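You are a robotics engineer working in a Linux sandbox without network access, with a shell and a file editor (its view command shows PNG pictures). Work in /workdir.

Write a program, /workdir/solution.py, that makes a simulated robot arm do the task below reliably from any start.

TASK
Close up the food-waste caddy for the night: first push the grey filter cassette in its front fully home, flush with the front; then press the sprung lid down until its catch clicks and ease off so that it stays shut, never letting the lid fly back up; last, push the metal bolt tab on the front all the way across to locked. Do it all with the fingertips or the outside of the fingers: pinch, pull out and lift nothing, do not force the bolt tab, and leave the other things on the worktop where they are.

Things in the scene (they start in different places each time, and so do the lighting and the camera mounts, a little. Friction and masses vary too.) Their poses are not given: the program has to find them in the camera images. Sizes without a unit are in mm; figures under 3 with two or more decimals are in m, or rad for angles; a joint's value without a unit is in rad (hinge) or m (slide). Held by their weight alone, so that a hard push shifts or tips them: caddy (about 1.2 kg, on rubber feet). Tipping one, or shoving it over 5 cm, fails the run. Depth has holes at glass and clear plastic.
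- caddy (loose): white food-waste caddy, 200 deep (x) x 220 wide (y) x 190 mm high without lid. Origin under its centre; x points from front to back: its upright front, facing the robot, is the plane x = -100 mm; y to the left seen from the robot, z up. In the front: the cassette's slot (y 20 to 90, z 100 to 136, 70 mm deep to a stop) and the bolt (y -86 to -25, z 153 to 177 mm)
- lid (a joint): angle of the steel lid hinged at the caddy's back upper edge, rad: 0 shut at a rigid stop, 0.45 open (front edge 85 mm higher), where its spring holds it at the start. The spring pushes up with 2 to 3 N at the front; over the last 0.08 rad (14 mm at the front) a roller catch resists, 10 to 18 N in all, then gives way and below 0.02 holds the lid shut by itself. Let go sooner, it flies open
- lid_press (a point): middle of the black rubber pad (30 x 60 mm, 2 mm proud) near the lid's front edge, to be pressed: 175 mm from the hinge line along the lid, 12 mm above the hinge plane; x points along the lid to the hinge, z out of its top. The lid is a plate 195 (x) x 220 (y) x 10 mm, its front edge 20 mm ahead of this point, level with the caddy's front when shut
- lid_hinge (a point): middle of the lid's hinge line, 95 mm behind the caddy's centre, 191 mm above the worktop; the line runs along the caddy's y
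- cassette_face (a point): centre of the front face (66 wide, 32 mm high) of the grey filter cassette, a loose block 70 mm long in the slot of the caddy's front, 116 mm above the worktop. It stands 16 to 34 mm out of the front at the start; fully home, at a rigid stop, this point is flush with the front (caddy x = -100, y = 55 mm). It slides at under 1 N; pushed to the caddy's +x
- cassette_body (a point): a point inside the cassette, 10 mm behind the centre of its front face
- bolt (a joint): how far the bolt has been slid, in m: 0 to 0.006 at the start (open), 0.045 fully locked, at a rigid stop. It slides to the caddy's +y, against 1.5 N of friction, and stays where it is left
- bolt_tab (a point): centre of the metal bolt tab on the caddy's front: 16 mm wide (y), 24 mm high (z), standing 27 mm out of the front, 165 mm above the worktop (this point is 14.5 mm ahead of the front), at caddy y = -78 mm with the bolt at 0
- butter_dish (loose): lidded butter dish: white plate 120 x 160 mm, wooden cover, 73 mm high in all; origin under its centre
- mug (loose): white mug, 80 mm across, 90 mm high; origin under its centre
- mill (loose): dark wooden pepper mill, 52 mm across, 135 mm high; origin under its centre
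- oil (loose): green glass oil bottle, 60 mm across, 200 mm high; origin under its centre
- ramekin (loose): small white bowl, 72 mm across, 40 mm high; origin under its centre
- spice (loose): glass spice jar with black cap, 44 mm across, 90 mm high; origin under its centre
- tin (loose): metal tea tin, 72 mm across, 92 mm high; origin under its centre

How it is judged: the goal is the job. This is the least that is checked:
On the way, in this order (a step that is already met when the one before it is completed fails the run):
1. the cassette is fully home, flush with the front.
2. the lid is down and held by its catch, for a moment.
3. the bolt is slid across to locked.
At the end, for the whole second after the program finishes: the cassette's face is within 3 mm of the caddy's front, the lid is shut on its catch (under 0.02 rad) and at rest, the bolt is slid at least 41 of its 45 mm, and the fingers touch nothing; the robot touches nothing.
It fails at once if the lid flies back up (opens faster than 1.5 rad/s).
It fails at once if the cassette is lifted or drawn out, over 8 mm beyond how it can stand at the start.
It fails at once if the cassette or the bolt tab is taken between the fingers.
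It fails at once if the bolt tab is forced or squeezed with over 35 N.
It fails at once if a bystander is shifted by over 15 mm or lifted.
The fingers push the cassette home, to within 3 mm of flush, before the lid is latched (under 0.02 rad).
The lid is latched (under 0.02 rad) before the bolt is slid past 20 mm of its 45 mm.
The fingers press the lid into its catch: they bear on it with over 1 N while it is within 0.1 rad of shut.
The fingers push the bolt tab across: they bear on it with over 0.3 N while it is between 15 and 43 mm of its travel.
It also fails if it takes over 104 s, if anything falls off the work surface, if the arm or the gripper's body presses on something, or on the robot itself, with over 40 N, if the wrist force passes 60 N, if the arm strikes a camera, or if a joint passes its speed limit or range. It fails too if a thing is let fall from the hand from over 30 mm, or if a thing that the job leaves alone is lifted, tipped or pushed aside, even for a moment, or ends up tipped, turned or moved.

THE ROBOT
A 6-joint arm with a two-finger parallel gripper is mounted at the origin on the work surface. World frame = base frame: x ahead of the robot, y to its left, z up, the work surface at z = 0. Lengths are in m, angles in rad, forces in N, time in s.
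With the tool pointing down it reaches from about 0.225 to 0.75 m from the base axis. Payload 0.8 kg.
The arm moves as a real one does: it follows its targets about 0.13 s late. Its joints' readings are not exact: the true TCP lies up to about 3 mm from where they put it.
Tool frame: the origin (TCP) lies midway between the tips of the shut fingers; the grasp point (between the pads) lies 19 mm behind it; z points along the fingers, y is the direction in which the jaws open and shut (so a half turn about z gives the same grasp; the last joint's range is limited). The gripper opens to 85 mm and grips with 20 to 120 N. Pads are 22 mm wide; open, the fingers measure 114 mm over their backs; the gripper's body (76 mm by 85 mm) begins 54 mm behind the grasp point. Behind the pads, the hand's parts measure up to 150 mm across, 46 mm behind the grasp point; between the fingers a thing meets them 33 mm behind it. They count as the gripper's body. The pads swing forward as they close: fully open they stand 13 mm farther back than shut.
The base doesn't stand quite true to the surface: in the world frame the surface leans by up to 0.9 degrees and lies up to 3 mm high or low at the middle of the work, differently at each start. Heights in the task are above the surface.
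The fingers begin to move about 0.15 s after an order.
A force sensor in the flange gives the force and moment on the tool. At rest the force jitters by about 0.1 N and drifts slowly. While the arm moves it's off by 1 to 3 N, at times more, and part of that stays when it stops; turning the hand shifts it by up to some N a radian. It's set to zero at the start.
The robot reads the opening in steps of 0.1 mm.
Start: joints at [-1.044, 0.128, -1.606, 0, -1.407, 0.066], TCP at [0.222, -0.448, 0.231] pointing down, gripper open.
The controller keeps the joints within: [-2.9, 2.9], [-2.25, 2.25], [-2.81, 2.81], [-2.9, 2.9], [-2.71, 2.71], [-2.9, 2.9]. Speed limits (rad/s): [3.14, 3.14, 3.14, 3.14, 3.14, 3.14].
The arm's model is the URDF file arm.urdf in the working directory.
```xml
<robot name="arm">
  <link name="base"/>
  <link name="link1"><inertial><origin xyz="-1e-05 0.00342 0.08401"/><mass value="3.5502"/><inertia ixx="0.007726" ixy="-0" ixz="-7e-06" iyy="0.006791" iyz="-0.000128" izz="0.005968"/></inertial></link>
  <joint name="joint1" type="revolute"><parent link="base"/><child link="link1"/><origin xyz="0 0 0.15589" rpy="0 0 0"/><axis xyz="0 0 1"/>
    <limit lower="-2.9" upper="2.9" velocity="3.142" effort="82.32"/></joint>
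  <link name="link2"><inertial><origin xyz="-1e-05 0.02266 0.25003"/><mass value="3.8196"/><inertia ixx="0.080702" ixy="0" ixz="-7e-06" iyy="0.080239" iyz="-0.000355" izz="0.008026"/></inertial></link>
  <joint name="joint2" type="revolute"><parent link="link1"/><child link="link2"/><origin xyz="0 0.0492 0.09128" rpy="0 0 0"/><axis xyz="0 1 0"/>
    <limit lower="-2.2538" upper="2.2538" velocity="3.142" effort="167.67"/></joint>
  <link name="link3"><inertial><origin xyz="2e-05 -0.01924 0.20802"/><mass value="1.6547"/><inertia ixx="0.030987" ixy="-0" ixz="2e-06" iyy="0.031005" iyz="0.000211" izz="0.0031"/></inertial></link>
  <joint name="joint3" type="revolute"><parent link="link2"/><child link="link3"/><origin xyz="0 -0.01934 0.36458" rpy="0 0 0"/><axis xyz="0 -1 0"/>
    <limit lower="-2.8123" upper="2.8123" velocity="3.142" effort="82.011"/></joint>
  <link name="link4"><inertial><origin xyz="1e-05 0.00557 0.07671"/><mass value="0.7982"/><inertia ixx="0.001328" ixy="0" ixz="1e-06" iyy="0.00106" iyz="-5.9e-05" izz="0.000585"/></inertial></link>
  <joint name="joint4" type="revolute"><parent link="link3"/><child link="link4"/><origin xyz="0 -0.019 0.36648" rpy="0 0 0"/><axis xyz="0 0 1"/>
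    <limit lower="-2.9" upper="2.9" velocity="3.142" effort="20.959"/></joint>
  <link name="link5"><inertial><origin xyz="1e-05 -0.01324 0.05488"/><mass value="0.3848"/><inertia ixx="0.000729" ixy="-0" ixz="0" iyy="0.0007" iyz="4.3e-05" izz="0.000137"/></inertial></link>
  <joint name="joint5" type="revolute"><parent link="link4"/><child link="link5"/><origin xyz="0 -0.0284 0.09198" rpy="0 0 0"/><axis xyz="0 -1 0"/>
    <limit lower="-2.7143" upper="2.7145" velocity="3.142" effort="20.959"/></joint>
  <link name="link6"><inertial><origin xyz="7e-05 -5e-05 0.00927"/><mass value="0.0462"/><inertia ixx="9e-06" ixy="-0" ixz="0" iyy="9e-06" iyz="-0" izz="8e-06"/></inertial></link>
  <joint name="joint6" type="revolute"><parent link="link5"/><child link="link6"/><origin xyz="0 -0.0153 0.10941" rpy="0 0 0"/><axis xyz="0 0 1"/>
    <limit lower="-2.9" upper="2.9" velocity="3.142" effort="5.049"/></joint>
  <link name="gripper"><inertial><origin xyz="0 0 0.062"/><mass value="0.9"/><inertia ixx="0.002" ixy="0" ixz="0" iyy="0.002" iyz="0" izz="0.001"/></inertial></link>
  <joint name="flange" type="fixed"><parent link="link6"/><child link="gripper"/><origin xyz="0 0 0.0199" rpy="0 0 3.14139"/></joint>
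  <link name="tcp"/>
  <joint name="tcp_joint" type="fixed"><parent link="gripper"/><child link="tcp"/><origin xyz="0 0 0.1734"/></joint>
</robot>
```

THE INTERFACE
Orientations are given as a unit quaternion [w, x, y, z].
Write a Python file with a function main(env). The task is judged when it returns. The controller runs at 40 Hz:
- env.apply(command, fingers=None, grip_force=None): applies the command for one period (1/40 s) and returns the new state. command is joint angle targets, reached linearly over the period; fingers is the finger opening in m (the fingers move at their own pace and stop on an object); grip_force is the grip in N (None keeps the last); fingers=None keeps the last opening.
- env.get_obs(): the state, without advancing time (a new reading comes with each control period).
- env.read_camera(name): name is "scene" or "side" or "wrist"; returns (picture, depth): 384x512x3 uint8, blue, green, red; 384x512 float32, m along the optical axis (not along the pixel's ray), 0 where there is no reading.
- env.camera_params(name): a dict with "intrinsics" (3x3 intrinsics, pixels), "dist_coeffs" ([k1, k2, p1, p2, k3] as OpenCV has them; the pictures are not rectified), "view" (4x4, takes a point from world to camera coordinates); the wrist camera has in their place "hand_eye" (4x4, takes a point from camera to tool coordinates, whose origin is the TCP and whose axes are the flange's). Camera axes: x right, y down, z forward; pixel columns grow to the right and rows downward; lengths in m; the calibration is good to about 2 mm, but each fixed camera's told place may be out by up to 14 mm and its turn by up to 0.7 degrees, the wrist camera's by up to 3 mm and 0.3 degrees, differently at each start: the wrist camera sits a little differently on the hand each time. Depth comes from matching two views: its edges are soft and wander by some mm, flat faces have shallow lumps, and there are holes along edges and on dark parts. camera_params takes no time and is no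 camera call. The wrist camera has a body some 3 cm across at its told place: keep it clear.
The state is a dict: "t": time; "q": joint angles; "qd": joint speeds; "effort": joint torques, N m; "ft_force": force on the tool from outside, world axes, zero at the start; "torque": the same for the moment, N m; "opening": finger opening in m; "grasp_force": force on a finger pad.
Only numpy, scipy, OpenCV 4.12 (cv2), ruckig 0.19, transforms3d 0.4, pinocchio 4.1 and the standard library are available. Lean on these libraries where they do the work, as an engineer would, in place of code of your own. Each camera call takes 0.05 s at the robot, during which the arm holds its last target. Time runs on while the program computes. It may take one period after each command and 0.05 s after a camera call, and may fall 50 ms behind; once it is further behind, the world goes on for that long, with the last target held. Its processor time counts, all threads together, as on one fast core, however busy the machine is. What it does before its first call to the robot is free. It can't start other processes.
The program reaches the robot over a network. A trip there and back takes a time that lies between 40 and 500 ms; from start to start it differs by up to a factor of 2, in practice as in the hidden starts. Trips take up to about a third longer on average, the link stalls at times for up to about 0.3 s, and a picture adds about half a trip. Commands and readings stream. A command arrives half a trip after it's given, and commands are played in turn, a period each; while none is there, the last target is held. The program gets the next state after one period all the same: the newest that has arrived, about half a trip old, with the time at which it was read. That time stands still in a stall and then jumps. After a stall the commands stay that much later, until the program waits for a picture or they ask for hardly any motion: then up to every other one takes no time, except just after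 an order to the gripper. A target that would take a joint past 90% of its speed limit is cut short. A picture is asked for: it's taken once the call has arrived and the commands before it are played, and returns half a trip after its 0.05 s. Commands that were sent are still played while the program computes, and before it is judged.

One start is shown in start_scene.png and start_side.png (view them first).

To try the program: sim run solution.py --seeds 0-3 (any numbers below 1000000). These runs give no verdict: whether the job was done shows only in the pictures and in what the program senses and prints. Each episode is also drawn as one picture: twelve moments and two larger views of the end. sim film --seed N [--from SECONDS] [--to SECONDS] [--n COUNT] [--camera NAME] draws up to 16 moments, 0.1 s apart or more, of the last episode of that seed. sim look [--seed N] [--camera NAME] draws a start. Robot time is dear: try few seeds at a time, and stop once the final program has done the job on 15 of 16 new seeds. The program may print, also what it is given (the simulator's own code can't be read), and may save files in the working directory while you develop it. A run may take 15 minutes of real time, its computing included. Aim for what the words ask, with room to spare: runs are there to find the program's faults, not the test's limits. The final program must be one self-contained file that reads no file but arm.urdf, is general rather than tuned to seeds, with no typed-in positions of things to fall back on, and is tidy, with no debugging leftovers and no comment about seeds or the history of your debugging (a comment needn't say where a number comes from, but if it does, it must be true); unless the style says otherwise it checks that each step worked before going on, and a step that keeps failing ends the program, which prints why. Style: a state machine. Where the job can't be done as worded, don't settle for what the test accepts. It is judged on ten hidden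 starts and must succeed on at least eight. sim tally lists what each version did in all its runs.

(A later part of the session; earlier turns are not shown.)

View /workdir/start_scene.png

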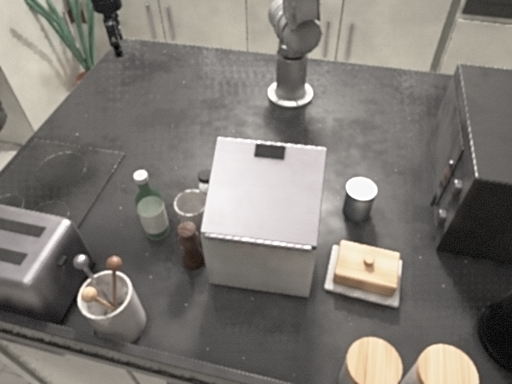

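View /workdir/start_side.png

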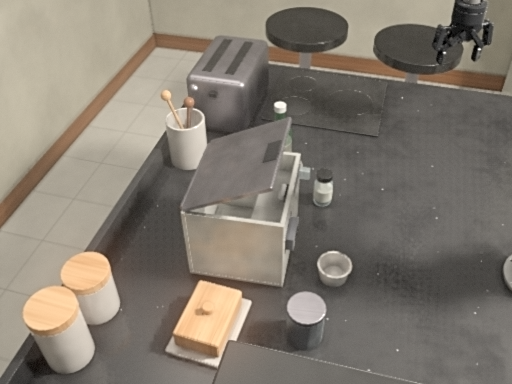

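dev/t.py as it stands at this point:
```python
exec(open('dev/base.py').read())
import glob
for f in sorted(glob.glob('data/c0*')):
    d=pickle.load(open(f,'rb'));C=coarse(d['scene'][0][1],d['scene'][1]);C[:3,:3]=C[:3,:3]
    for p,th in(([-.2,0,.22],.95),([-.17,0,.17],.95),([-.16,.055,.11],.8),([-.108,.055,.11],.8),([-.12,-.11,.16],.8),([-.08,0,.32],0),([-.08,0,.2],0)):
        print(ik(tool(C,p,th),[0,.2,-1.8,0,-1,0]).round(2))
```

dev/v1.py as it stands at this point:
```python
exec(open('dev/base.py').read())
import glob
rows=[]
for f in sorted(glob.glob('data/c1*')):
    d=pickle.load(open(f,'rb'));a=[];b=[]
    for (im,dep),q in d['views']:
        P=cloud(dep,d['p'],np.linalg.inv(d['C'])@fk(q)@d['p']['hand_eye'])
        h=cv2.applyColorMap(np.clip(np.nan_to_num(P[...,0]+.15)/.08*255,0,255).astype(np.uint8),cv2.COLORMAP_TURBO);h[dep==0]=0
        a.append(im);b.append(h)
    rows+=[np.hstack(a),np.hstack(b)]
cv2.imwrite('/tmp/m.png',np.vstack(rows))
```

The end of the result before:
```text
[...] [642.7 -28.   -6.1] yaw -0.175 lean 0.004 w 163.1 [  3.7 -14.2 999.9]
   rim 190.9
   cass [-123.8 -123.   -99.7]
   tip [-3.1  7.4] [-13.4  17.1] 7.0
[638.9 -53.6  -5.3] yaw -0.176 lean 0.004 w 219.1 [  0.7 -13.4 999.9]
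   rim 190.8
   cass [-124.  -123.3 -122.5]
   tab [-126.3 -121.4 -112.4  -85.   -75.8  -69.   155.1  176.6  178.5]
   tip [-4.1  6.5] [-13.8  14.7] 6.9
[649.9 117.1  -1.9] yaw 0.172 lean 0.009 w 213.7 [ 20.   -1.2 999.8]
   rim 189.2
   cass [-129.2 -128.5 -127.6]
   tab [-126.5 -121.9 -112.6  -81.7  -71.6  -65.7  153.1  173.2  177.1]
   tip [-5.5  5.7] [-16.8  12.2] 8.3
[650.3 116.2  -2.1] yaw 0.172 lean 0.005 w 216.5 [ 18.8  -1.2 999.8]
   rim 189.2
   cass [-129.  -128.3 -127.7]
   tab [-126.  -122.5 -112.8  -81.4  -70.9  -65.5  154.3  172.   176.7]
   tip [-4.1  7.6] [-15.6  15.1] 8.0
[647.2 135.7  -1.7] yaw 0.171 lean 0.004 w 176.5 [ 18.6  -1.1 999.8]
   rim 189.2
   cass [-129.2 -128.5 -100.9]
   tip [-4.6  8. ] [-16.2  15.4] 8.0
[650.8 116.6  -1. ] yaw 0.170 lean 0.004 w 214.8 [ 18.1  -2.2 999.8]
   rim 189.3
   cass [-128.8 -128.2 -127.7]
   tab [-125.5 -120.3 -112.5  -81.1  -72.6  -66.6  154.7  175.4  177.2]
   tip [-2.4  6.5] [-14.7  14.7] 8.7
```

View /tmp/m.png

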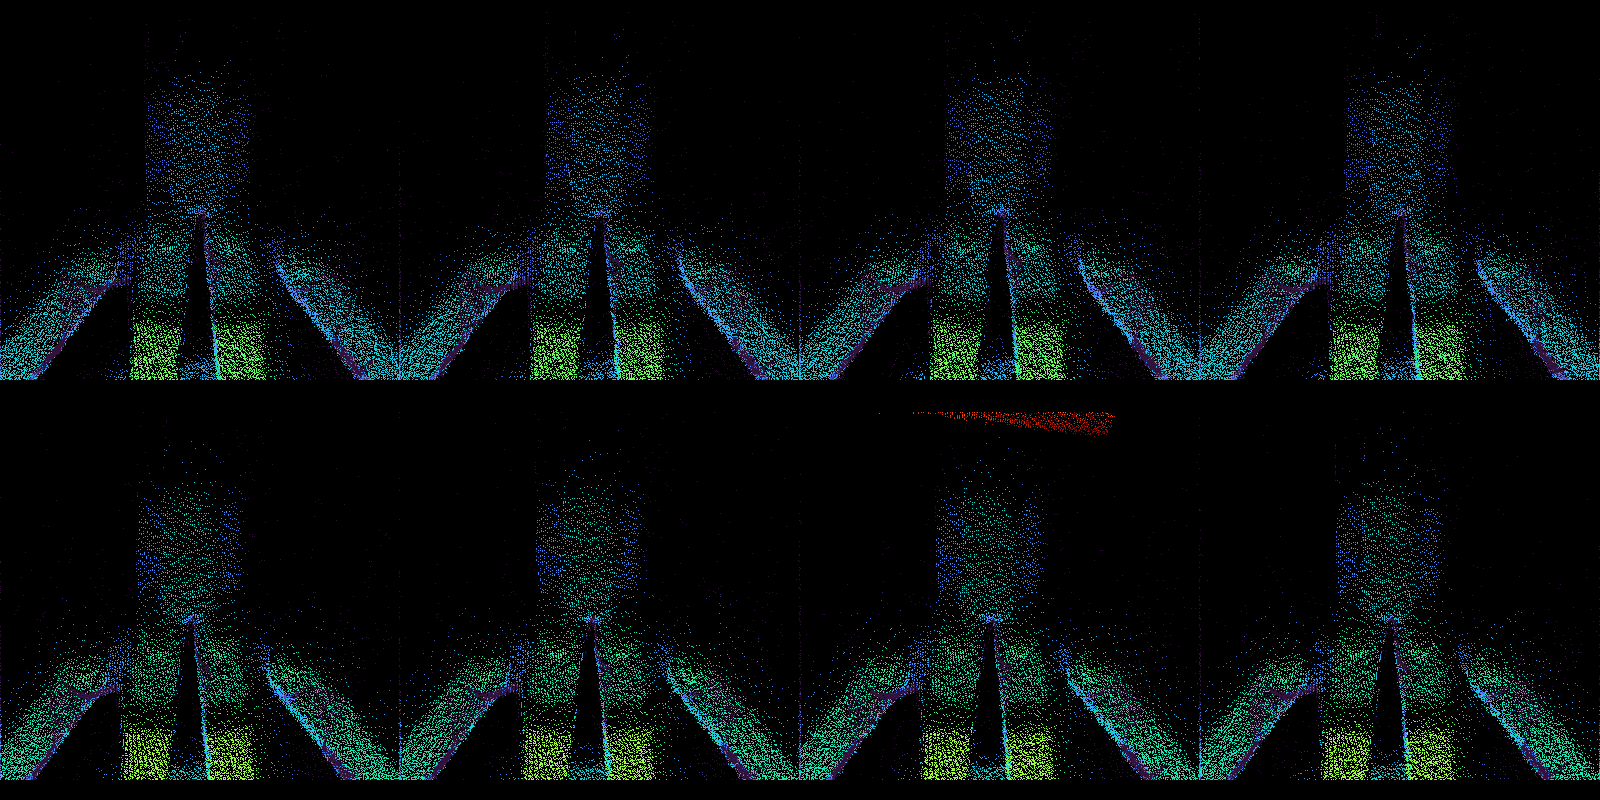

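```bash
cd /workdir; cat > solution.py <<'E'
"""Close up the food-waste caddy: push the cassette home, latch the lid, slide the bolt.

The scene camera finds the caddy by its sloping lid. The wrist camera then measures
the caddy's front before and after every step. All pushing is done with the shut
fingers; the last millimetres of each push are crept until the wrist feels the stop.

Units are m, rad, N and s. Positions are in the caddy's frame unless named `world`.
A hand pose is [x, y, z, tilt]: the TCP, and how far the fingers lean from straight
down towards the caddy's +x.
"""
import os
from collections import Counter, deque
from dataclasses import dataclass
from enum import Enum, auto

import cv2
import numpy as np
import pinocchio as pin
import ruckig

PERIOD = 1 / 40

# The caddy
FRONT_X = -0.100
WIDTH = 0.220
HINGE_X, HINGE_Z = 0.095, 0.191
LID_LENGTH, LID_THICKNESS = 0.195, 0.010
LID_OPEN, LID_CATCH = 0.45, 0.08
PAD_RADIUS, PAD_HEIGHT = 0.175, 0.012
CASSETTE_Y, CASSETTE_Z = 0.055, 0.116
TAB_Y, TAB_Z, TAB_WIDTH, TAB_REACH = -0.078, 0.165, 0.016, 0.027
BOLT_TRAVEL = 0.045

# The shut fingertips: half sizes along the tool's x and y
TIP_HALF_X, TIP_HALF_Y = 0.011, 0.013
GRIP_FORCE = 40.0

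# Hand poses and tilts
VIEW_POSE = np.array([-0.195, 0.0, 0.200, 0.9])
CASSETTE_TILT, LID_TILT, BOLT_TILT = 0.8, 0.15, 0.4

# Speeds
TRAVEL_SPEED, PUSH_SPEED, CREEP_SPEED = 0.15, 0.015, 0.0015
JOINT_SPEED = 0.9
TILT_LEVER = 0.2  # turns a change of tilt into a path length

# Finding a stop by touch
CREEP_BEFORE, CREEP_PAST = 0.005, 0.008  # searched round where the camera puts the stop
STOP_FORCE = 2.5  # rise that marks a rigid stop
SNAG_FORCE = 8.0  # more than any free move or sliding part should take
LID_FORCE_LIMIT = 30.0

# What counts as done
CASSETTE_FLUSH, LID_SHUT, BOLT_LOCKED = 0.0015, 0.015, 0.0425
MAX_TRIES = 3
LAST_START = 85.0  # no push is begun later than this


class StepFailed(Exception):
    """A step did not work, and may be tried again."""


# ---------------------------------------------------------------- perception

@dataclass
class Caddy:
    frame: np.ndarray  # caddy to world
    cassette_out: float
    lid_angle: float
    bolt: float


def unit(v):
    return v / np.linalg.norm(v, axis=-1, keepdims=True)


def make_frame(x_axis, up, origin):
    frame = np.eye(4)
    frame[:3] = np.column_stack([x_axis, np.cross(up, x_axis), up, origin])
    return frame


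def to_local(frame, world):
    return (world - frame[:3, 3]) @ frame[:3, :3]


def within(values, low, high):
    return (values > low) & (values < high)


def need(points, count, what):
    if len(points) < count:
        raise StepFailed(f"cannot see {what}")
    return points


def middle_and_size(values, trim):
    low, high = np.percentile(values, [trim, 100 - trim])
    return (low + high) / 2, high - low


def depth_to_world(depth, params, camera_pose):
    """World point of every pixel, NaN where there is no reading."""
    pixels = np.indices(depth.shape, dtype=np.float32)[::-1].reshape(2, -1).T
    rays = cv2.undistortPoints(pixels[:, None].copy(), params["intrinsics"], params["dist_coeffs"])
    depth = np.where(depth > 0, depth, np.nan)[..., None]
    points = np.dstack([rays.reshape(*depth.shape[:2], 2) * depth, depth])
    return points @ camera_pose[:3, :3].T + camera_pose[:3, 3]


def fit_plane(points, tolerances, towards, what):
    """Point and normal of a plane, refitted to ever closer inliers."""
    inliers = points
    for tolerance in (*tolerances, tolerances[-1]):
        centre = need(inliers, 200, what).mean(axis=0)
        normal = np.linalg.eigh(np.cov(inliers.T))[1][:, 0]
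        inliers = points[np.abs((points - centre) @ normal) < tolerance]
    return centre, normal * np.sign(normal @ towards)


def locate_by_lid(world):
    """Rough caddy frame from a fixed camera: the open lid is the one large, high slope."""
    world = world[::2, ::2]
    low = (np.abs(world[..., 2]) < 0.04) & (np.linalg.norm(world, axis=2) < 0.8)
    worktop, up = fit_plane(world[low], (0.015, 0.008, 0.005), [0, 0, 1], "the worktop")
    height = (world - worktop) @ up
    tangents = [np.roll(world, -3, axis) - np.roll(world, 3, axis) for axis in (0, 1)]
    slope = np.arccos(np.minimum(np.abs(unit(np.cross(*tangents)) @ up), 1))
    sloping = within(height, HINGE_Z, 0.30) & (np.abs(slope - LID_OPEN) < 0.17)
    need(world[sloping], 200, "the open lid")
    joined = cv2.morphologyEx(sloping.astype(np.uint8), cv2.MORPH_CLOSE, np.ones((3, 3)))
    _, labels, stats, _ = cv2.connectedComponentsWithStats(joined)
    patch = sloping & (labels == 1 + stats[1:, cv2.CC_STAT_AREA].argmax())
    centre, normal = fit_plane(world[patch], (0.006, 0.004), up, "the open lid")

    x_axis = unit(normal - (normal @ up) * up)
    y_axis = np.cross(up, x_axis)
    downhill = np.cross(y_axis, normal)
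    lid = world[height > HINGE_Z] - centre
    lid = lid[(np.abs(lid @ normal) < 0.006) & (np.linalg.norm(lid, axis=1) < 0.18)]
    along, length = middle_and_size(lid @ downhill, 1)
    across, width = middle_and_size(lid @ y_axis, 1)
    if abs(length - LID_LENGTH) > 0.035 or abs(width - WIDTH) > 0.035:
        raise StepFailed(f"the slope seen is not the lid: {length:.3f} x {width:.3f} m")
    middle = centre + along * downhill + across * y_axis
    middle_x = lid_point(LID_OPEN, LID_LENGTH / 2, LID_THICKNESS)[0]
    return make_frame(x_axis, up, middle - ((middle - worktop) @ up) * up - middle_x * x_axis)


def fit_front(world, guess):
    """Caddy frame from the worktop, the plane of the front and the front's side edges."""
    x, y, z = to_local(guess, world).T
    beside = ((x < FRONT_X - 0.04) | (np.abs(y) > 0.15)) & (np.hypot(x - FRONT_X, y) < 0.3)
    worktop, up = fit_plane(world[beside & (np.abs(z) < 0.04)], (0.012, 0.006, 0.003),
                            guess[:3, 2], "the worktop")
    height = (world - worktop) @ up
    near = (np.abs(x - FRONT_X) < 0.04) & (np.abs(y) < 0.09) & within(height, 0.03, 0.18)
    near &= np.abs(x - np.median(need(x[near], 200, "the front"))) < 0.010
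    centre, normal = fit_plane(world[near], (0.004, 0.002, 0.0015), guess[:3, 0], "the front")

    x_axis = unit(normal - (normal @ up) * up)
    y_axis = np.cross(up, x_axis)
    band = (np.abs((world - centre) @ normal) < 0.003) & within(height, 0.145, 0.185) & (np.abs(y) < 0.15)
    across, width = middle_and_size((need(world[band], 200, "the front") - centre) @ y_axis, 0.3)
    if abs(width - WIDTH) > 0.012 or abs(normal @ up) > 0.05:
        raise StepFailed(f"the face seen is not the caddy's front: {width:.3f} m wide")
    foot = centre + across * y_axis - ((centre - worktop) @ up) * up
    return make_frame(x_axis, up, foot - FRONT_X * x_axis)


def measure_caddy(world, guess):
    """The caddy's frame and the state of its three parts, from a wrist view of the front."""
    world = world[np.isfinite(world[..., 0])]
    frame = fit_front(world, guess)
    x, y, z = to_local(frame, world).T
    out = FRONT_X - x

    face = (np.abs(y - CASSETTE_Y) < 0.025) & (np.abs(z - CASSETTE_Z) < 0.009) & within(out, -0.01, 0.045)
    cassette_out = np.median(need(out[face], 30, "the cassette"))

    tab = (np.abs(out - TAB_REACH) < 0.005) & (np.abs(z - TAB_Z) < 0.014)
    tab &= within(y, TAB_Y - 0.02, TAB_Y + BOLT_TRAVEL + 0.02)
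    bolt = middle_and_size(need(y[tab], 30, "the bolt tab"), 5)[0] - TAB_Y

    # From the front, the top of the lid shows only when it is nearly down.
    top = within(x, -0.085, -0.02) & within(np.abs(y), 0.04, 0.09) & within(z, HINGE_Z, 0.23)
    lid_angle = LID_OPEN
    if top.sum() > 500:
        lid_angle = np.median(np.arctan2(z[top] - HINGE_Z - LID_THICKNESS, HINGE_X - x[top]))
    return Caddy(frame, cassette_out, lid_angle, bolt)


# ---------------------------------------------------------------- motion

def lid_point(angle, radius, height):
    """Position of a point on the lid's middle line, given from the hinge."""
    cos, sin = np.cos(angle), np.sin(angle)
    return np.array([HINGE_X - radius * cos + height * sin, 0.0, HINGE_Z + radius * sin + height * cos])


def edge_pose(point, tilt, side):
    """Hand pose with the fingertips' front (side 1) or rear (side -1) edge at a point."""
    return np.append(point - side * TIP_HALF_X * np.array([np.cos(tilt), 0.0, np.sin(tilt)]), tilt)


def profile(length, speed, acceleration):
    """Share of a path covered at each period of a smooth rest-to-rest move."""
    if length < 1e-6:
        return []
    goal = ruckig.InputParameter(1)
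    goal.current_position, goal.target_position = [0.0], [length]
    goal.max_velocity, goal.max_acceleration, goal.max_jerk = [speed], [acceleration], [6 * acceleration]
    trajectory = ruckig.Trajectory(1)
    ruckig.Ruckig(1).calculate(goal, trajectory)
    times = np.append(np.arange(PERIOD, trajectory.duration, PERIOD), trajectory.duration)
    return [trajectory.at_time(t)[0][0] / length for t in times]


class Arm:
    """Moves the shut hand in the caddy's frame, watching the wrist force."""

    ELBOW_UP = np.array([0.0, 0.0, -2.2, 0.0, -0.3, 0.0])

    def __init__(self, env):
        beside = os.path.join(os.path.dirname(os.path.abspath(__file__)), "arm.urdf")
        self.model = pin.buildModelFromUrdf(beside if os.path.exists(beside) else "arm.urdf")
        self.data = self.model.createData()
        self.tcp = self.model.getFrameId("tcp")
        self.env = env
        self.state = env.get_obs()
        self.target = np.array(self.state["q"])
        self.frame = None
        self.pose = None
        self.forces = deque([self.state["ft_force"]], maxlen=3)

    def tool_pose(self, q):
        pin.framesForwardKinematics(self.model, self.data, np.asarray(q))
        return self.data.oMf[self.tcp].homogeneous

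    def solve(self, pose, q):
        """Joints for a hand pose, with the jaws parallel to the caddy's front.

        A tilted hand is close to the wrist's singularity, so joint 4 is kept at zero
        and the hand's roll about the caddy's x is left free instead.
        """
        q = np.array(q)
        q[3] = 0.0
        world = self.frame[:3, :3] @ pose[:3] + self.frame[:3, 3]
        wanted_axis = np.array([np.cos(pose[3]), 0.0, np.sin(pose[3])])
        for _ in range(60):
            tool = self.tool_pose(q)
            axis = self.frame[:3, 0] @ tool[:3, :3]
            error = np.concatenate([to_local(tool, world), wanted_axis - axis])
            if np.linalg.norm(error) < 1e-6:
                if np.all(np.abs(q) < self.model.upperPositionLimit - 0.03):
                    return q
                break
            jacobian = pin.computeFrameJacobian(self.model, self.data, q, self.tcp, pin.LOCAL)
            jacobian[3:] = pin.skew(axis) @ jacobian[3:]
            jacobian[:, 3] = 0.0
            step = np.linalg.lstsq(jacobian, error, rcond=1e-6)[0]
            q += step * min(1.0, 0.3 / np.abs(step).max())
        raise StepFailed(f"hand pose {pose.round(3)} is out of reach")

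    def command(self, q):
        self.target = q
        self.state = self.env.apply(q)
        self.forces.append(self.state["ft_force"])

    def shut_fingers(self):
        self.state = self.env.apply(self.target, fingers=0.0, grip_force=GRIP_FORCE)

    def force(self):
        """Force on the hand, in the caddy's axes."""
        return np.mean(self.forces, axis=0) @ self.frame[:3, :3]

    def settle(self):
        """Hold until the readings, which come late, show the arm at rest on its target."""
        still = 0
        for _ in range(round(1.5 / PERIOD)):
            self.command(self.target)
            arrived = np.abs(self.state["q"] - self.target).max() < 0.002
            still = still + 1 if arrived and np.abs(self.state["qd"]).max() < 0.006 else 0
            if still == 4:
                return

    def swing_to(self, pose):
        """Move in joint space."""
        start, goal = self.target, self.solve(pose, self.ELBOW_UP)
        for share in profile(np.abs(goal - start).max(), JOINT_SPEED, 1.5):
            self.command(start + share * (goal - start))
        self.pose = pose

    def follow(self, path, length, speed, until=None):
        """Follow path(0..1); True if the condition `until` cut the move short."""
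        for share in profile(length, speed, 0.4):
            pose = path(share)
            self.command(self.solve(pose, self.target))
            self.pose = pose
            if until and until():
                return True
        return False

    def move(self, pose, speed=TRAVEL_SPEED, until=None):
        """Move in a straight line."""
        start, change = self.pose, pose - self.pose
        length = np.linalg.norm(change * [1, 1, 1, TILT_LEVER])
        return self.follow(lambda share: start + share * change, length, speed, until)

    def resisted(self, direction, limit):
        """Condition: the force against `direction` has risen by `limit` from now."""
        rest = self.force()
        return lambda: (rest - self.force()) @ direction > limit

    def push_to_stop(self, stop_pose, direction):
        """Push a sliding part up to its stop, expected at `stop_pose`; True if it was felt."""
        along = np.append(direction, 0.0)
        self.settle()
        snagged = self.resisted(direction, SNAG_FORCE)
        if self.move(stop_pose - CREEP_BEFORE * along, PUSH_SPEED, snagged):
            return False
        self.settle()
        stopped = self.resisted(direction, STOP_FORCE)
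        return self.move(stop_pose + CREEP_PAST * along, CREEP_SPEED, lambda: stopped() or snagged())


# ---------------------------------------------------------------- the job

class State(Enum):
    FIND = auto()
    INSPECT = auto()
    PUSH_CASSETTE = auto()
    PRESS_LID = auto()
    SLIDE_BOLT = auto()
    DONE = auto()


class Job:
    """Each state's method returns the next state. Every push leads back to INSPECT."""

    def __init__(self, env):
        self.env = env
        self.arm = Arm(env)
        self.caddy = None
        self.tries = Counter()

    def run(self):
        steps = {State.FIND: self.find, State.INSPECT: self.inspect,
                 State.PUSH_CASSETTE: self.push_cassette, State.PRESS_LID: self.press_lid,
                 State.SLIDE_BOLT: self.slide_bolt}
        state, why = State.FIND, ""
        while state is not State.DONE:
            self.tries[state] += 1
            if self.tries[state] > MAX_TRIES:
                print(f"Gave up: {state.name} did not work in {MAX_TRIES} tries. {why}")
                return
            if state is not State.INSPECT and self.arm.state["t"] > LAST_START:
                print(f"Gave up: no time left for {state.name}. {why}")
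                return
            try:
                state = steps[state]()
            except StepFailed as failure:
                why = f"Last fault: {failure}."
                print(f"{state.name}: {failure}")
                if state is not State.FIND:
                    state = State.INSPECT
        print("Done: the cassette is home, the lid is latched and the bolt is locked.")

    def find(self):
        name = ("scene", "side")[(self.tries[State.FIND] - 1) % 2]
        self.arm.shut_fingers()
        params = self.env.camera_params(name)
        depth = self.env.read_camera(name)[1]
        self.arm.frame = locate_by_lid(depth_to_world(depth, params, np.linalg.inv(params["view"])))
        self.arm.swing_to(VIEW_POSE)
        return State.INSPECT

    def inspect(self):
        """Measure the caddy afresh and pick the first step that is not yet done."""
        arm = self.arm
        arm.move(VIEW_POSE + [0, 0, 0.01 * (self.tries[State.INSPECT] - 1), 0])
        arm.settle()
        params = self.env.camera_params("wrist")
        depth = self.env.read_camera("wrist")[1]
        tool = arm.tool_pose(arm.state["q"])
        caddy = measure_caddy(depth_to_world(depth, params, tool @ params["hand_eye"]), arm.frame)
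        self.caddy, arm.frame = caddy, caddy.frame
        arm.pose = np.append(to_local(caddy.frame, tool[:3, 3]), np.arcsin(tool[:3, 2] @ caddy.frame[:3, 0]))
        self.tries[State.INSPECT] = 0
        print(f"{arm.state['t']:5.1f} s: cassette {1000 * caddy.cassette_out:.1f} mm out, "
              f"lid at {caddy.lid_angle:.3f} rad, bolt at {1000 * caddy.bolt:.1f} mm")
        if caddy.cassette_out > CASSETTE_FLUSH:
            return State.PUSH_CASSETTE
        if caddy.lid_angle > LID_SHUT:
            return State.PRESS_LID
        if caddy.bolt < BOLT_LOCKED:
            return State.SLIDE_BOLT
        return State.DONE

    def push_cassette(self):
        """Push the middle of the cassette's face with the fingertips' front edge."""
        arm = self.arm
        home = edge_pose(np.array([FRONT_X, CASSETTE_Y, CASSETTE_Z]), CASSETTE_TILT, 1)
        ready = home - [self.caddy.cassette_out + 0.012, 0, 0, 0]
        clear = ready - [0.008, 0, 0, 0]
        arm.move(clear)
        felt = arm.push_to_stop(home, np.array([1.0, 0.0, 0.0]))
        arm.move(clear)
        if not felt:
            raise StepFailed("the cassette's stop was not felt where it should be")
        return State.INSPECT

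    def press_lid(self):
        """Ride the pad down the lid's arc, through the catch, and come back up the same arc."""
        arm = self.arm
        angle = LID_OPEN + 0.1

        def pose_at(lid_angle):
            nonlocal angle
            angle = lid_angle
            return edge_pose(lid_point(angle, PAD_RADIUS, PAD_HEIGHT), LID_TILT, -1)

        def sweep(goal, speed, until=None):
            start = angle
            return arm.follow(lambda share: pose_at(start + share * (goal - start)),
                              abs(goal - start) * PAD_RADIUS, speed, until)

        down = np.array([0.0, 0.0, -1.0])
        above = pose_at(angle)
        clear = np.array([FRONT_X - 0.05, 0.0, above[2], 0.4])
        arm.move(clear)
        arm.move(above)
        arm.settle()
        too_hard = arm.resisted(down, LID_FORCE_LIMIT)
        sweep(LID_OPEN - 0.04, 0.02, too_hard)
        sweep(LID_CATCH + 0.03, 0.04, too_hard)
        sweep(0.03, 0.005, too_hard)
        sweep(-0.03, CREEP_SPEED, arm.resisted(down, 12))
        sweep(LID_CATCH, 0.01)
        sweep(LID_OPEN + 0.1, 0.06)
        arm.move(clear)
        return State.INSPECT

    def slide_bolt(self):
        """Push the tab across with the back of a finger."""
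        arm = self.arm
        behind_tab = TAB_Y - TAB_WIDTH / 2 - TIP_HALF_Y
        locked = edge_pose(np.array([FRONT_X - 0.010, behind_tab + BOLT_TRAVEL, TAB_Z - 0.002]), BOLT_TILT, 1)
        ready = locked - [0, BOLT_TRAVEL - self.caddy.bolt + 0.010, 0, 0]
        back_off = np.array([-0.04, 0, 0.02, 0])
        arm.move(ready + back_off)
        arm.move(ready, 0.05)
        felt = arm.push_to_stop(locked, np.array([0.0, 1.0, 0.0]))
        arm.move(arm.pose - [0, 0.008, 0, 0], 0.03)
        arm.move(arm.pose + back_off)
        if not felt:
            raise StepFailed("the bolt's stop was not felt where it should be")
        return State.INSPECT


def main(env):
    Job(env).run()
E
cat > dev/tail.py <<'E'

import pickle as _pk, time as _tm
class _Rec:
    def __init__(s,e): s.e=e;s.log=[];s.pics=[];s.job=None
    def get_obs(s): return s.e.get_obs()
    def camera_params(s,n): return s.e.camera_params(n)
    def read_camera(s,n):
        r=s.e.read_camera(n);s.pics.append((n,r,s.e.camera_params(n),s.job.arm.state['q'],s.job.arm.frame));return r
    def apply(s,q,**k):
        o=s.e.apply(q,**k);s.log.append((np.array(q),o,s.job.arm.frame));return o
def main(env):
    r=_Rec(env);r.job=Job(r)
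    try: r.job.run()
    finally:
        fr=[p[4] for p in r.pics[2:]]+[r.job.arm.frame]
        print('frames',[(f[:2,3]*1e3).round(1).tolist()+[round(float(np.arctan2(f[1,0],f[0,0])),3)] for f in fr])
        n='/workdir/data/r_%d.pkl'%(_tm.time()*1000%1e8);print(n);_pk.dump((r.log,r.pics),open(n,'wb'))
E
cat > dev/plot.py <<'E'
import sys,pickle,numpy as np,cv2
exec(open('dev/base.py').read())
rows=[]
for f in sys.argv[1:]:
    log,pics=pickle.load(open(f,'rb'));log=[l for l in log if l[2] is not None]
    t=np.array([o['t'] for q,o,C in log]);Fo=np.array([o['ft_force']@C[:3,:3] for q,o,C in log])
    P=np.array([(np.linalg.inv(C)@fk(o['q']))[:3,3] for q,o,C in log])*1e3
    W,H=1900,420;im=np.full((H,W,3),255,np.uint8);X=(t/t[-1]*(W-10))
    for v in range(-10,35,5):y=int(H-(v+12)*9);cv2.line(im,(0,y),(W,y),(220,)*3);cv2.putText(im,str(v),(0,y),0,.4,(0,0,0))
    for s in range(0,int(t[-1]),5):x=int(s/t[-1]*(W-10));cv2.line(im,(x,0),(x,H),(220,)*3);cv2.putText(im,str(s),(x,12),0,.4,(0,0,0))
    for i,c in enumerate(((0,0,255),(0,160,0),(255,0,0))):cv2.polylines(im,[np.c_[X,H-(Fo[:,i]+12)*9].astype(np.int32)],False,c)
    rows.append(im);np.savez(f[:-4],t=t,F=Fo,P=P)
cv2.imwrite('/tmp/m.png',np.vstack(rows))
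E
cat > dev/t2.py <<'E'
import sys;sys.path.insert(0,'.')
from solution import *
import pickle,glob,time
class E:
    def get_obs(s):return {'q':np.array([-1.044, 0.128, -1.606, 0, -1.407, 0.066]),'ft_force':np.zeros(3)}
a=Arm(E())
for f in sorted(glob.glob('data/c0*')):
    d=pickle.load(open(f,'rb'))
    for n in('scene','side'):
        try:
            t=time.time();C=locate_by_lid(depth_to_world(d[n][0][1],d[n][1],np.linalg.inv(d[n][1]['view'])));print(n,C[:3,3].round(3),C[1,0].round(3),time.time()-t)
        except StepFailed as e:print(n,e)
    a.frame=C;g=a.solve(VIEW_POSE,a.ELBOW_UP);P=np.array([a.tool_pose(a.target+(g-a.target)*s)[:3,3] for s in np.linspace(0,1,8)]);print(P[:,2].round(3),np.hypot(P[:,0],P[:,1]).round(3))
for f in sorted(glob.glob('data/c1*')):
    d=pickle.load(open(f,'rb'))
    for (im,dep),q in d['views'][:2]:
        t=time.time();c=measure_caddy(depth_to_world(dep,d['p'],a.tool_pose(q)@d['p']['hand_eye']),d['C']);print(c.frame[:3,3],c.cassette_out,c.lid_angle,c.bolt,time.time()-t)
E
python dev/t2.py
```

```text
scene [ 0.667  0.119 -0.009] 0.179 0.16225290298461914
side [ 0.652  0.115 -0.006] 0.181 0.10391879081726074
[0.232 0.223 0.216 0.21  0.206 0.202 0.199 0.197] [0.5   0.5   0.499 0.497 0.493 0.487 0.48  0.47 ]
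scene [ 0.643 -0.039 -0.012] -0.165 0.09786629676818848
side [ 0.663 -0.041 -0.011] -0.177 0.10452437400817871
[0.232 0.22  0.21  0.203 0.197 0.192 0.189 0.187] [0.5   0.502 0.502 0.501 0.497 0.49  0.481 0.469]
scene [ 0.659 -0.059  0.012] -0.199 0.11619067192077637
side [ 0.657 -0.05  -0.01 ] -0.159 0.10547161102294922
[0.232 0.222 0.214 0.208 0.202 0.198 0.195 0.192] [0.5   0.501 0.5   0.497 0.493 0.487 0.478 0.467]
[ 0.63883378 -0.05337801 -0.00692402] 0.023510646016709345 0.45 0.0033342507769374002 0.2690300941467285
[ 0.63855313 -0.05437281 -0.00702855] 0.023521319296751206 0.45 0.0033078077077336315 0.17703986167907715
[ 0.64996236  0.11731858 -0.00189017] 0.028403027974156198 0.45 0.005617243455257798 0.15826177597045898
[ 0.65036692  0.11641133 -0.00205183] 0.02833102032456486 0.45 0.005651358628686751 0.18148326873779297
```

```bash
cd /workdir; sed -i 's/self.arm.swing_to(VIEW_POSE)/self.arm.swing_to(VIEW_POSE + [0, 0, 0.08, 0])  # high enough to pass over the bystanders/' solution.py
cat solution.py dev/tail.py > rec.py; sim run rec.py --seeds 1-2; python dev/plot.py $(ls -t data/r_*.pkl | head -2)
```

View /tmp/m.png

```text
seed 1: ran (66.45 s, 0.09 s of it while the program computed)
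  peaks (forces smoothed over 0.04 s; joint_speed as a share of its limit): {'wrist_N': 20.22, 'joint_speed': 0.29}
  printed:
      4.3 s: cassette 28.6 mm out, lid at 0.450 rad, bolt at 4.6 mm
     20.3 s: cassette 0.1 mm out, lid at 0.450 rad, bolt at 4.8 mm
     44.8 s: cassette 0.2 mm out, lid at -0.006 rad, bolt at 5.1 mm
    SLIDE_BOLT: the bolt's stop was not felt where it should be
     64.4 s: cassette -0.1 mm out, lid at -0.005 rad, bolt at 45.4 mm
    Done: the cassette is home, the lid is latched and the bolt is locked.
    frames [[650.5, 116.8, 0.172], [650.2, 117.5, 0.174], [650.7, 117.4, 0.173], [650.8, 123.6, 0.133]]
    /workdir/data/r_17332235.pkl
seed 2: ran (60.56 s, 0.07 s of it while the program computed)
  peaks (forces smoothed over 0.04 s; joint_speed as a share of its limit): {'wrist_N': 22.75, 'joint_speed': 0.28}
  printed:
      4.3 s: cassette 23.4 mm out, lid at 0.450 rad, bolt at 3.3 mm
     20.2 s: cassette 0.5 mm out, lid at 0.450 rad, bolt at 3.8 mm
     42.0 s: cassette 0.4 mm out, lid at 0.006 rad, bolt at 3.5 mm
     58.3 s: cassette 0.4 mm out, lid at 0.006 rad, bolt at 46.6 mm
    Done: the cassette is home, the lid is latched and the bolt is locked.
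    frames [[639.1, -54.1, -0.171], [639.1, -54.1, -0.172], [639.5, -54.1, -0.173], [639.5, -53.8, -0.178]]
    /workdir/data/r_17315238.pkl
seed 1 drawn, picture: /workdir/pics/film_7_1.png
seed 2 drawn, picture: /workdir/pics/film_7_2.png
2 run
```

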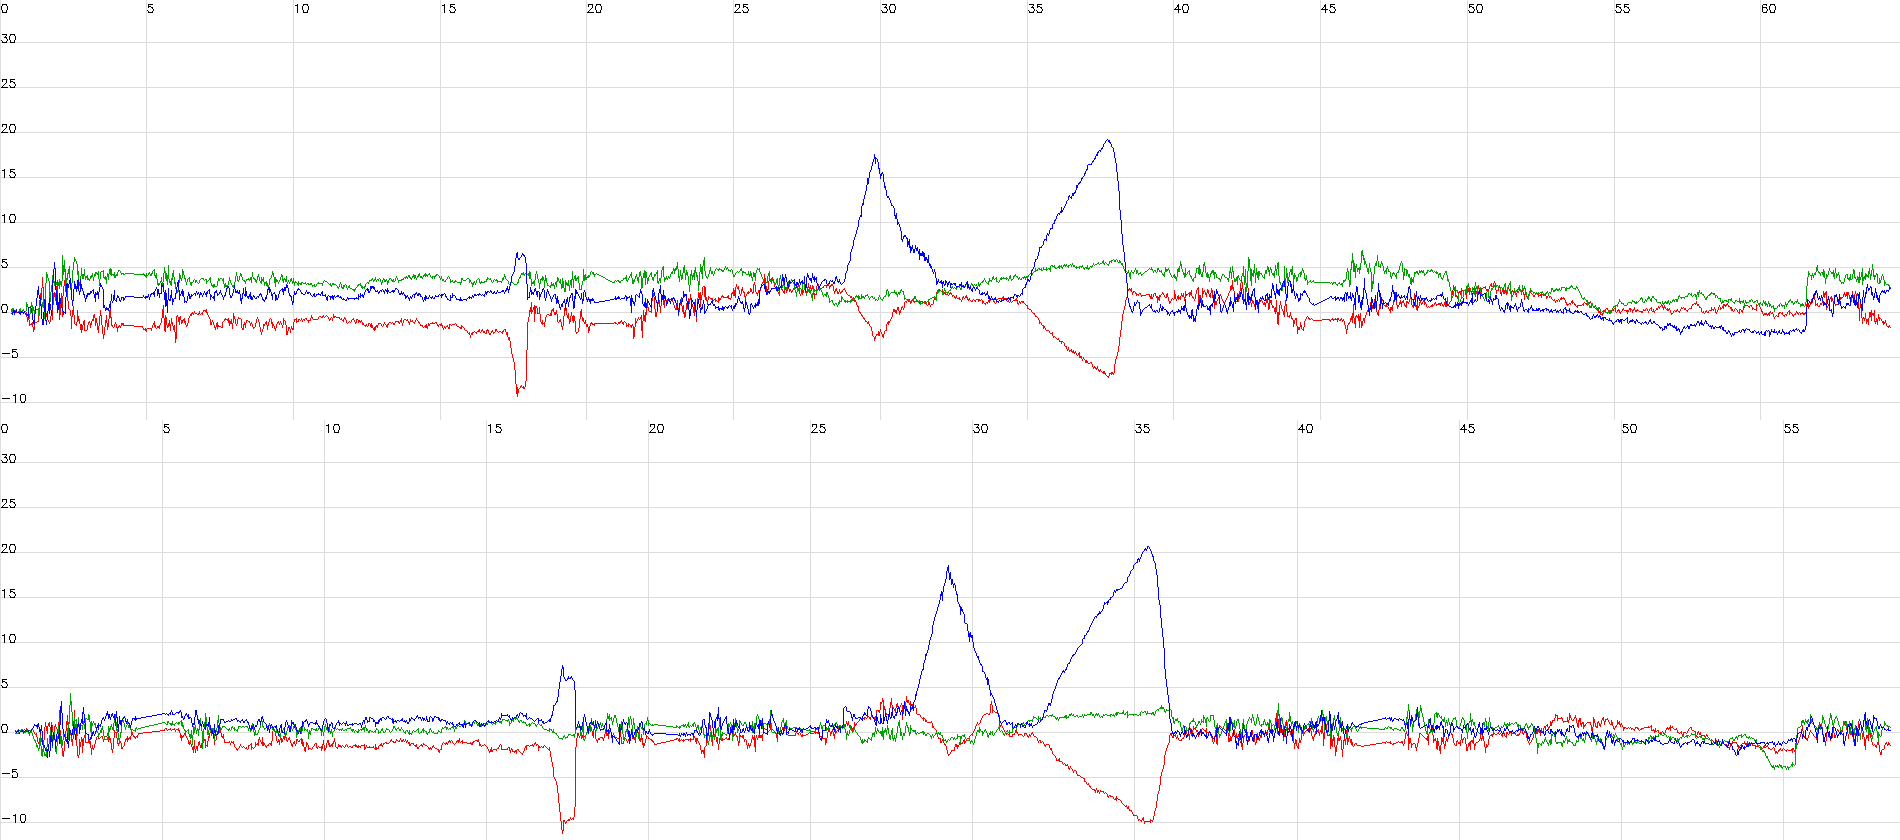

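```bash
cd /workdir; cat > dev/seg.py <<'E'
import sys,numpy as np
np.set_printoptions(precision=1,suppress=True,linewidth=150)
d=np.load(sys.argv[1]);t,F,P=d['t'],d['F'],d['P']
for a in sys.argv[2:]:
    a,b,s=map(float,a.split(':'));print('--')
    for x in np.arange(a,b,s):
        m=(t>=x)&(t<x+s)
        if m.any():print('%.1f'%x,P[m].mean(0),F[m].mean(0))
E
python dev/seg.py data/r_17332235.npz 16.4:18.4:.2 28:39:.4 48:58:.25;  python dev/seg.py data/r_17315238.npz 16.4:18:.2 27.5:36:.4 46:56:.25
```

View /workdir/pics/film_7_1.png

```text
--
16.4 [-103.9   55.   108.1] [-2.2  3.4  1.9]
16.6 [-103.7   55.   108.1] [-2.2  3.6  2.2]
16.8 [-103.4   55.   108.1] [-2.2  3.5  2.2]
17.0 [-103.    55.   108.1] [-2.2  3.6  2.3]
17.2 [-102.8   55.   108.1] [-2.6  3.5  2.5]
17.4 [-102.6   55.   108.1] [-5.7  3.1  4.6]
17.6 [-102.4   55.   108. ] [-8.6  3.6  6.1]
17.8 [-102.3   55.   108.1] [-7.4  4.3  5.5]
18.0 [-107.    54.5  108.3] [0.  3.7 2. ]
18.2 [-123.8   54.5  108.3] [0.2 3.7 2.3]
--
28.0 [-66.9  -0.1 222.8] [2.9 1.6 3.4]
28.4 [-67.3  -0.1 220.8] [2.4 1.1 3.5]
28.8 [-67.4  -0.1 219.5] [1.7 1.3 6.2]
29.2 [-67.3  -0.2 219.1] [-0.4  1.7 11.6]
29.6 [-67.3  -0.2 218.6] [-2.3  1.5 16.2]
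30.0 [-67.6  -0.2 216.5] [-1.8  1.9 13.7]
30.4 [-68.1  -0.2 213.9] [0.2 2.2 9.9]
30.8 [-68.4  -0.2 211.9] [1.2 1.4 7.5]
31.2 [-68.5  -0.2 210.8] [1.1 1.1 6.4]
31.6 [-68.7  -0.2 209.1] [1.4 1.6 4.5]
32.0 [-69.    0.2 207.6] [2.1 2.2 3.2]
32.4 [-69.    0.3 207.1] [1.6 2.7 3. ]
32.8 [-69.1   0.3 206.5] [1.4 2.9 2.8]
33.2 [-69.1   0.3 205.9] [1.2 3.2 2.3]
33.6 [-69.1   0.3 205.3] [1.2 3.5 1.6]
34.0 [-69.2   0.2 204.7] [1.4 3.6 1.3]
34.4 [-69.2   0.2 204.2] [1.2 3.8 1.7]
34.8 [-69.2   0.2 203.8] [0.7 3.9 3.2]
35.2 [-69.1   0.1 203.5] [-0.9  4.7  6.5]
35.6 [-69.1   0.1 203.4] [-2.4  4.9  9.2]
36.0 [-69.1   0.1 203.2] [-3.5  5.1 11.5]
36.4 [-69.1   0.1 203. ] [-4.5  5.1 13.4]
36.8 [-69.    0.1 202.9] [-5.4  5.  15.5]
37.2 [-69.    0.1 202.7] [-6.3  5.3 17.4]
37.6 [-69.    0.1 202.6] [-6.8  5.5 18.6]
38.0 [-69.1   0.1 203.2] [-2.   5.3 10.3]
38.4 [-69.2  -0.1 205.1] [2.2 4.4 0.9]
38.8 [-68.8  -0.2 208.5] [1.8 4.2 0.2]
--
48.0 [-130.9 -103.9  164.2] [1.2 3.7 1.8]
48.2 [-121.8 -103.9  159.3] [0.8 4.4 1.5]
48.5 [-120.2 -103.9  158.8] [0.8 4.4 1.3]
48.8 [-120.1 -103.9  158.8] [0.8 4.5 1.5]
49.0 [-120.1 -103.5  158.7] [0.9 4.1 1.8]
49.2 [-119.6 -100.7  158.8] [1.  3.7 0.9]
49.5 [-119.7  -96.8  158.9] [2.1 2.1 0.7]
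49.8 [-119.8  -93.1  158.9] [2.2 2.  1. ]
50.0 [-120.   -89.   158.9] [2.4 2.5 1.1]
50.2 [-120.   -85.2  158.8] [2.3 2.5 1.7]
50.5 [-120.1  -80.7  158.7] [2.5 1.9 1.5]
50.8 [-120.1  -77.6  158.7] [2.9 2.5 1.4]
51.0 [-120.2  -73.9  158.7] [2.4 2.7 0.7]
51.2 [-120.2  -70.4  158.6] [2.4 2.8 0.6]
51.5 [-120.2  -66.8  158.6] [2.2 2.1 0.5]
51.8 [-120.2  -62.9  158.6] [2.2 2.5 0.6]
52.0 [-120.2  -59.5  158.6] [1.9 2.1 0.3]
52.2 [-120.2  -59.   158.6] [1.9 2.1 0.2]
52.5 [-120.2  -59.   158.6] [1.8 2.1 0.2]
52.8 [-120.2  -58.8  158.6] [1.6 2.3 0.1]
53.0 [-120.2  -58.5  158.6] [1.3 2.5 0.1]
53.2 [-120.2  -58.   158.7] [1.2 2.6 0.2]
53.5 [-120.2  -57.7  158.7] [ 0.9  2.7 -0. ]
53.8 [-120.2  -57.3  158.7] [ 0.8  2.  -0.1]
54.0 [-120.2  -57.2  158.6] [ 0.9  0.9 -0.5]
54.2 [-120.2  -56.9  158.6] [ 0.5  0.5 -0.5]
54.5 [-120.3  -56.4  158.6] [ 0.   0.1 -0.7]
54.8 [-120.2  -56.   158.6] [ 0.1  0.1 -1. ]
55.0 [-120.2  -55.5  158.6] [ 0.1  0.9 -1. ]
55.2 [-120.2  -55.   158.6] [ 0.1  0.9 -0.9]
55.5 [-120.2  -54.7  158.6] [ 0.2  1.1 -1. ]
55.8 [-120.2  -54.3  158.6] [ 0.1  1.2 -1.1]
56.0 [-120.2  -53.9  158.7] [ 0.2  1.4 -1.2]
56.2 [-120.2  -53.6  158.7] [ 0.2  1.4 -1.3]
56.5 [-120.2  -53.2  158.7] [ 0.6  1.  -1.8]
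56.8 [-120.2  -52.8  158.7] [ 0.2  1.1 -1.5]
57.0 [-120.2  -52.4  158.7] [ 0.1  1.4 -1.8]
57.2 [-120.2  -52.   158.7] [ 0.3  1.6 -1.9]
57.5 [-120.2  -51.7  158.7] [ 0.4  1.9 -1.5]
57.8 [-120.1  -51.3  158.7] [ 0.7  1.9 -1.3]
--
16.4 [-104.6   55.   108.1] [-1.4  0.9  1.4]
16.6 [-104.2   55.   108.1] [-1.6  0.5  1.1]
16.8 [-103.9   55.   108.1] [-2.   0.2  1.2]
17.0 [-103.8   55.   108.1] [-4.7 -0.   2.7]
17.2 [-103.7   55.1  108. ] [-10.   -0.7   6.4]
17.4 [-103.4   55.1  108. ] [-9.9 -0.5  5.9]
17.6 [-103.4   55.1  108.1] [-7.  -0.1  4. ]
17.8 [-109.2   54.4  108.1] [-0.2  0.1  0.7]
18.0 [-126.1   54.5  108.2] [-0.  -0.2  1. ]
--
27.5 [-62.9  -0.  239.9] [ 2.7 -0.2  2.2]
27.9 [-66.3  -0.  226. ] [2.9 0.2 3. ]
28.3 [-66.6  -0.  223.7] [ 1.4 -0.2  7.7]
28.7 [-66.5  -0.  223.3] [-0.2 -0.3 13.4]
29.1 [-66.5  -0.  222.6] [-1.9 -0.8 16.7]
29.5 [-66.9  -0.  220.6] [-1.2 -0.7 13.3]
29.9 [-67.4  -0.1 217.7] [ 0.4 -0.4  9. ]
30.3 [-67.9  -0.1 214.1] [ 2.3 -0.3  4.8]
30.7 [-69.5   0.2 209.6] [0.3 0.1 1.1]
31.1 [-69.1   0.2 209.2] [-0.2  0.4  0.8]
31.5 [-68.9   0.3 208.9] [-0.3  1.1  0.7]
31.9 [-68.8   0.2 208.4] [-1.2  1.6  1.4]
32.3 [-68.8   0.2 208.1] [-2.5  1.7  4.5]
32.7 [-68.8   0.1 207.9] [-3.8  1.7  7.3]
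33.1 [-68.7   0.1 207.8] [-5.   1.8  9.8]
33.5 [-68.7   0.1 207.6] [-6.3  1.9 12.3]
33.9 [-68.7   0.1 207.4] [-6.9  1.8 14.2]
34.3 [-68.7   0.1 207.3] [-7.6  2.  15.8]
34.7 [-68.6   0.1 207.1] [-8.8  1.9 17.8]
35.1 [-68.6   0.1 206.9] [-9.9  2.1 19.9]
35.5 [-68.7   0.1 207.2] [-7.4  2.4 16.2]
35.9 [-68.9   0.1 208.4] [-1.   1.9  2.3]
--
46.0 [-120.3 -105.5  158.8] [-0.2  0.4  0.2]
46.2 [-120.1 -105.5  158.8] [-0.3  0.7  0.2]
46.5 [-120.1 -105.5  158.7] [-0.2  0.9  0. ]
46.8 [-120.1 -104.9  158.7] [-0.1  0.6  0.3]
47.0 [-119.8 -101.5  158.7] [-0.9  0.6 -0.4]
47.2 [-119.6  -97.9  159. ] [-0.1 -0.9  0.4]
47.5 [-119.8  -94.7  158.9] [ 0.3 -1.1 -0. ]
47.8 [-119.9  -90.5  158.9] [ 1.2 -0.8 -0. ]
48.0 [-120.   -86.7  158.8] [ 1.4 -1.2 -0. ]
48.2 [-120.1  -82.8  158.8] [ 1.5 -1.   0.3]
48.5 [-120.1  -79.2  158.7] [ 1.2 -0.9 -0.2]
48.8 [-120.2  -76.   158.7] [ 0.9 -0.6 -0.2]
49.0 [-120.2  -71.5  158.6] [ 0.8 -0.8 -0.5]
49.2 [-120.2  -68.4  158.6] [ 1.  -1.1 -1. ]
49.5 [-120.2  -64.5  158.6] [ 1.2 -0.6 -0.6]
49.8 [-120.3  -60.6  158.6] [ 0.8 -0.7 -1. ]
50.0 [-120.3  -59.1  158.6] [ 0.5 -1.4 -1.1]
50.2 [-120.3  -59.   158.6] [ 0.4 -1.2 -1. ]
50.5 [-120.3  -59.   158.6] [ 0.4 -1.2 -1.1]
50.8 [-120.3  -58.7  158.6] [ 0.5 -0.7 -1. ]
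51.0 [-120.3  -58.3  158.6] [-0.  -0.4 -1. ]
51.2 [-120.3  -58.   158.6] [ 0.1 -0.4 -1.2]
51.5 [-120.3  -57.6  158.6] [ 0.3 -0.8 -1.1]
51.8 [-120.3  -57.3  158.6] [-0.1 -0.6 -1.3]
52.0 [-120.3  -56.9  158.6] [ 0.2 -0.4 -1.1]
52.2 [-120.3  -56.5  158.6] [-0.3 -0.5 -1.3]
52.5 [-120.2  -56.2  158.6] [-0.4 -0.7 -1.2]
52.8 [-120.2  -55.7  158.6] [-1.  -1.2 -1.3]
53.0 [-120.2  -55.4  158.6] [-1.2 -1.2 -1.2]
53.2 [-120.2  -55.   158.7] [-1.4 -0.9 -1.6]
53.5 [-120.2  -54.6  158.7] [-1.4 -0.5 -2.1]
53.8 [-120.2  -54.2  158.7] [-1.3 -0.5 -1.6]
54.0 [-120.2  -53.8  158.7] [-1.5 -1.  -1.2]
54.2 [-120.2  -53.7  158.7] [-1.7 -2.2 -1.3]
54.5 [-120.2  -53.6  158.7] [-1.8 -3.5 -1.2]
54.8 [-120.1  -53.1  158.7] [-2.1 -3.8 -1.4]
55.0 [-120.1  -52.5  158.7] [-2.  -3.9 -1. ]
55.2 [-120.1  -52.3  158.7] [-1.8 -3.  -0.8]
55.5 [-119.6  -57.   159.2] [-0.3  1.1 -0.2]
55.8 [-119.7  -59.5  159.2] [-0.1  1.2  1.4]
```

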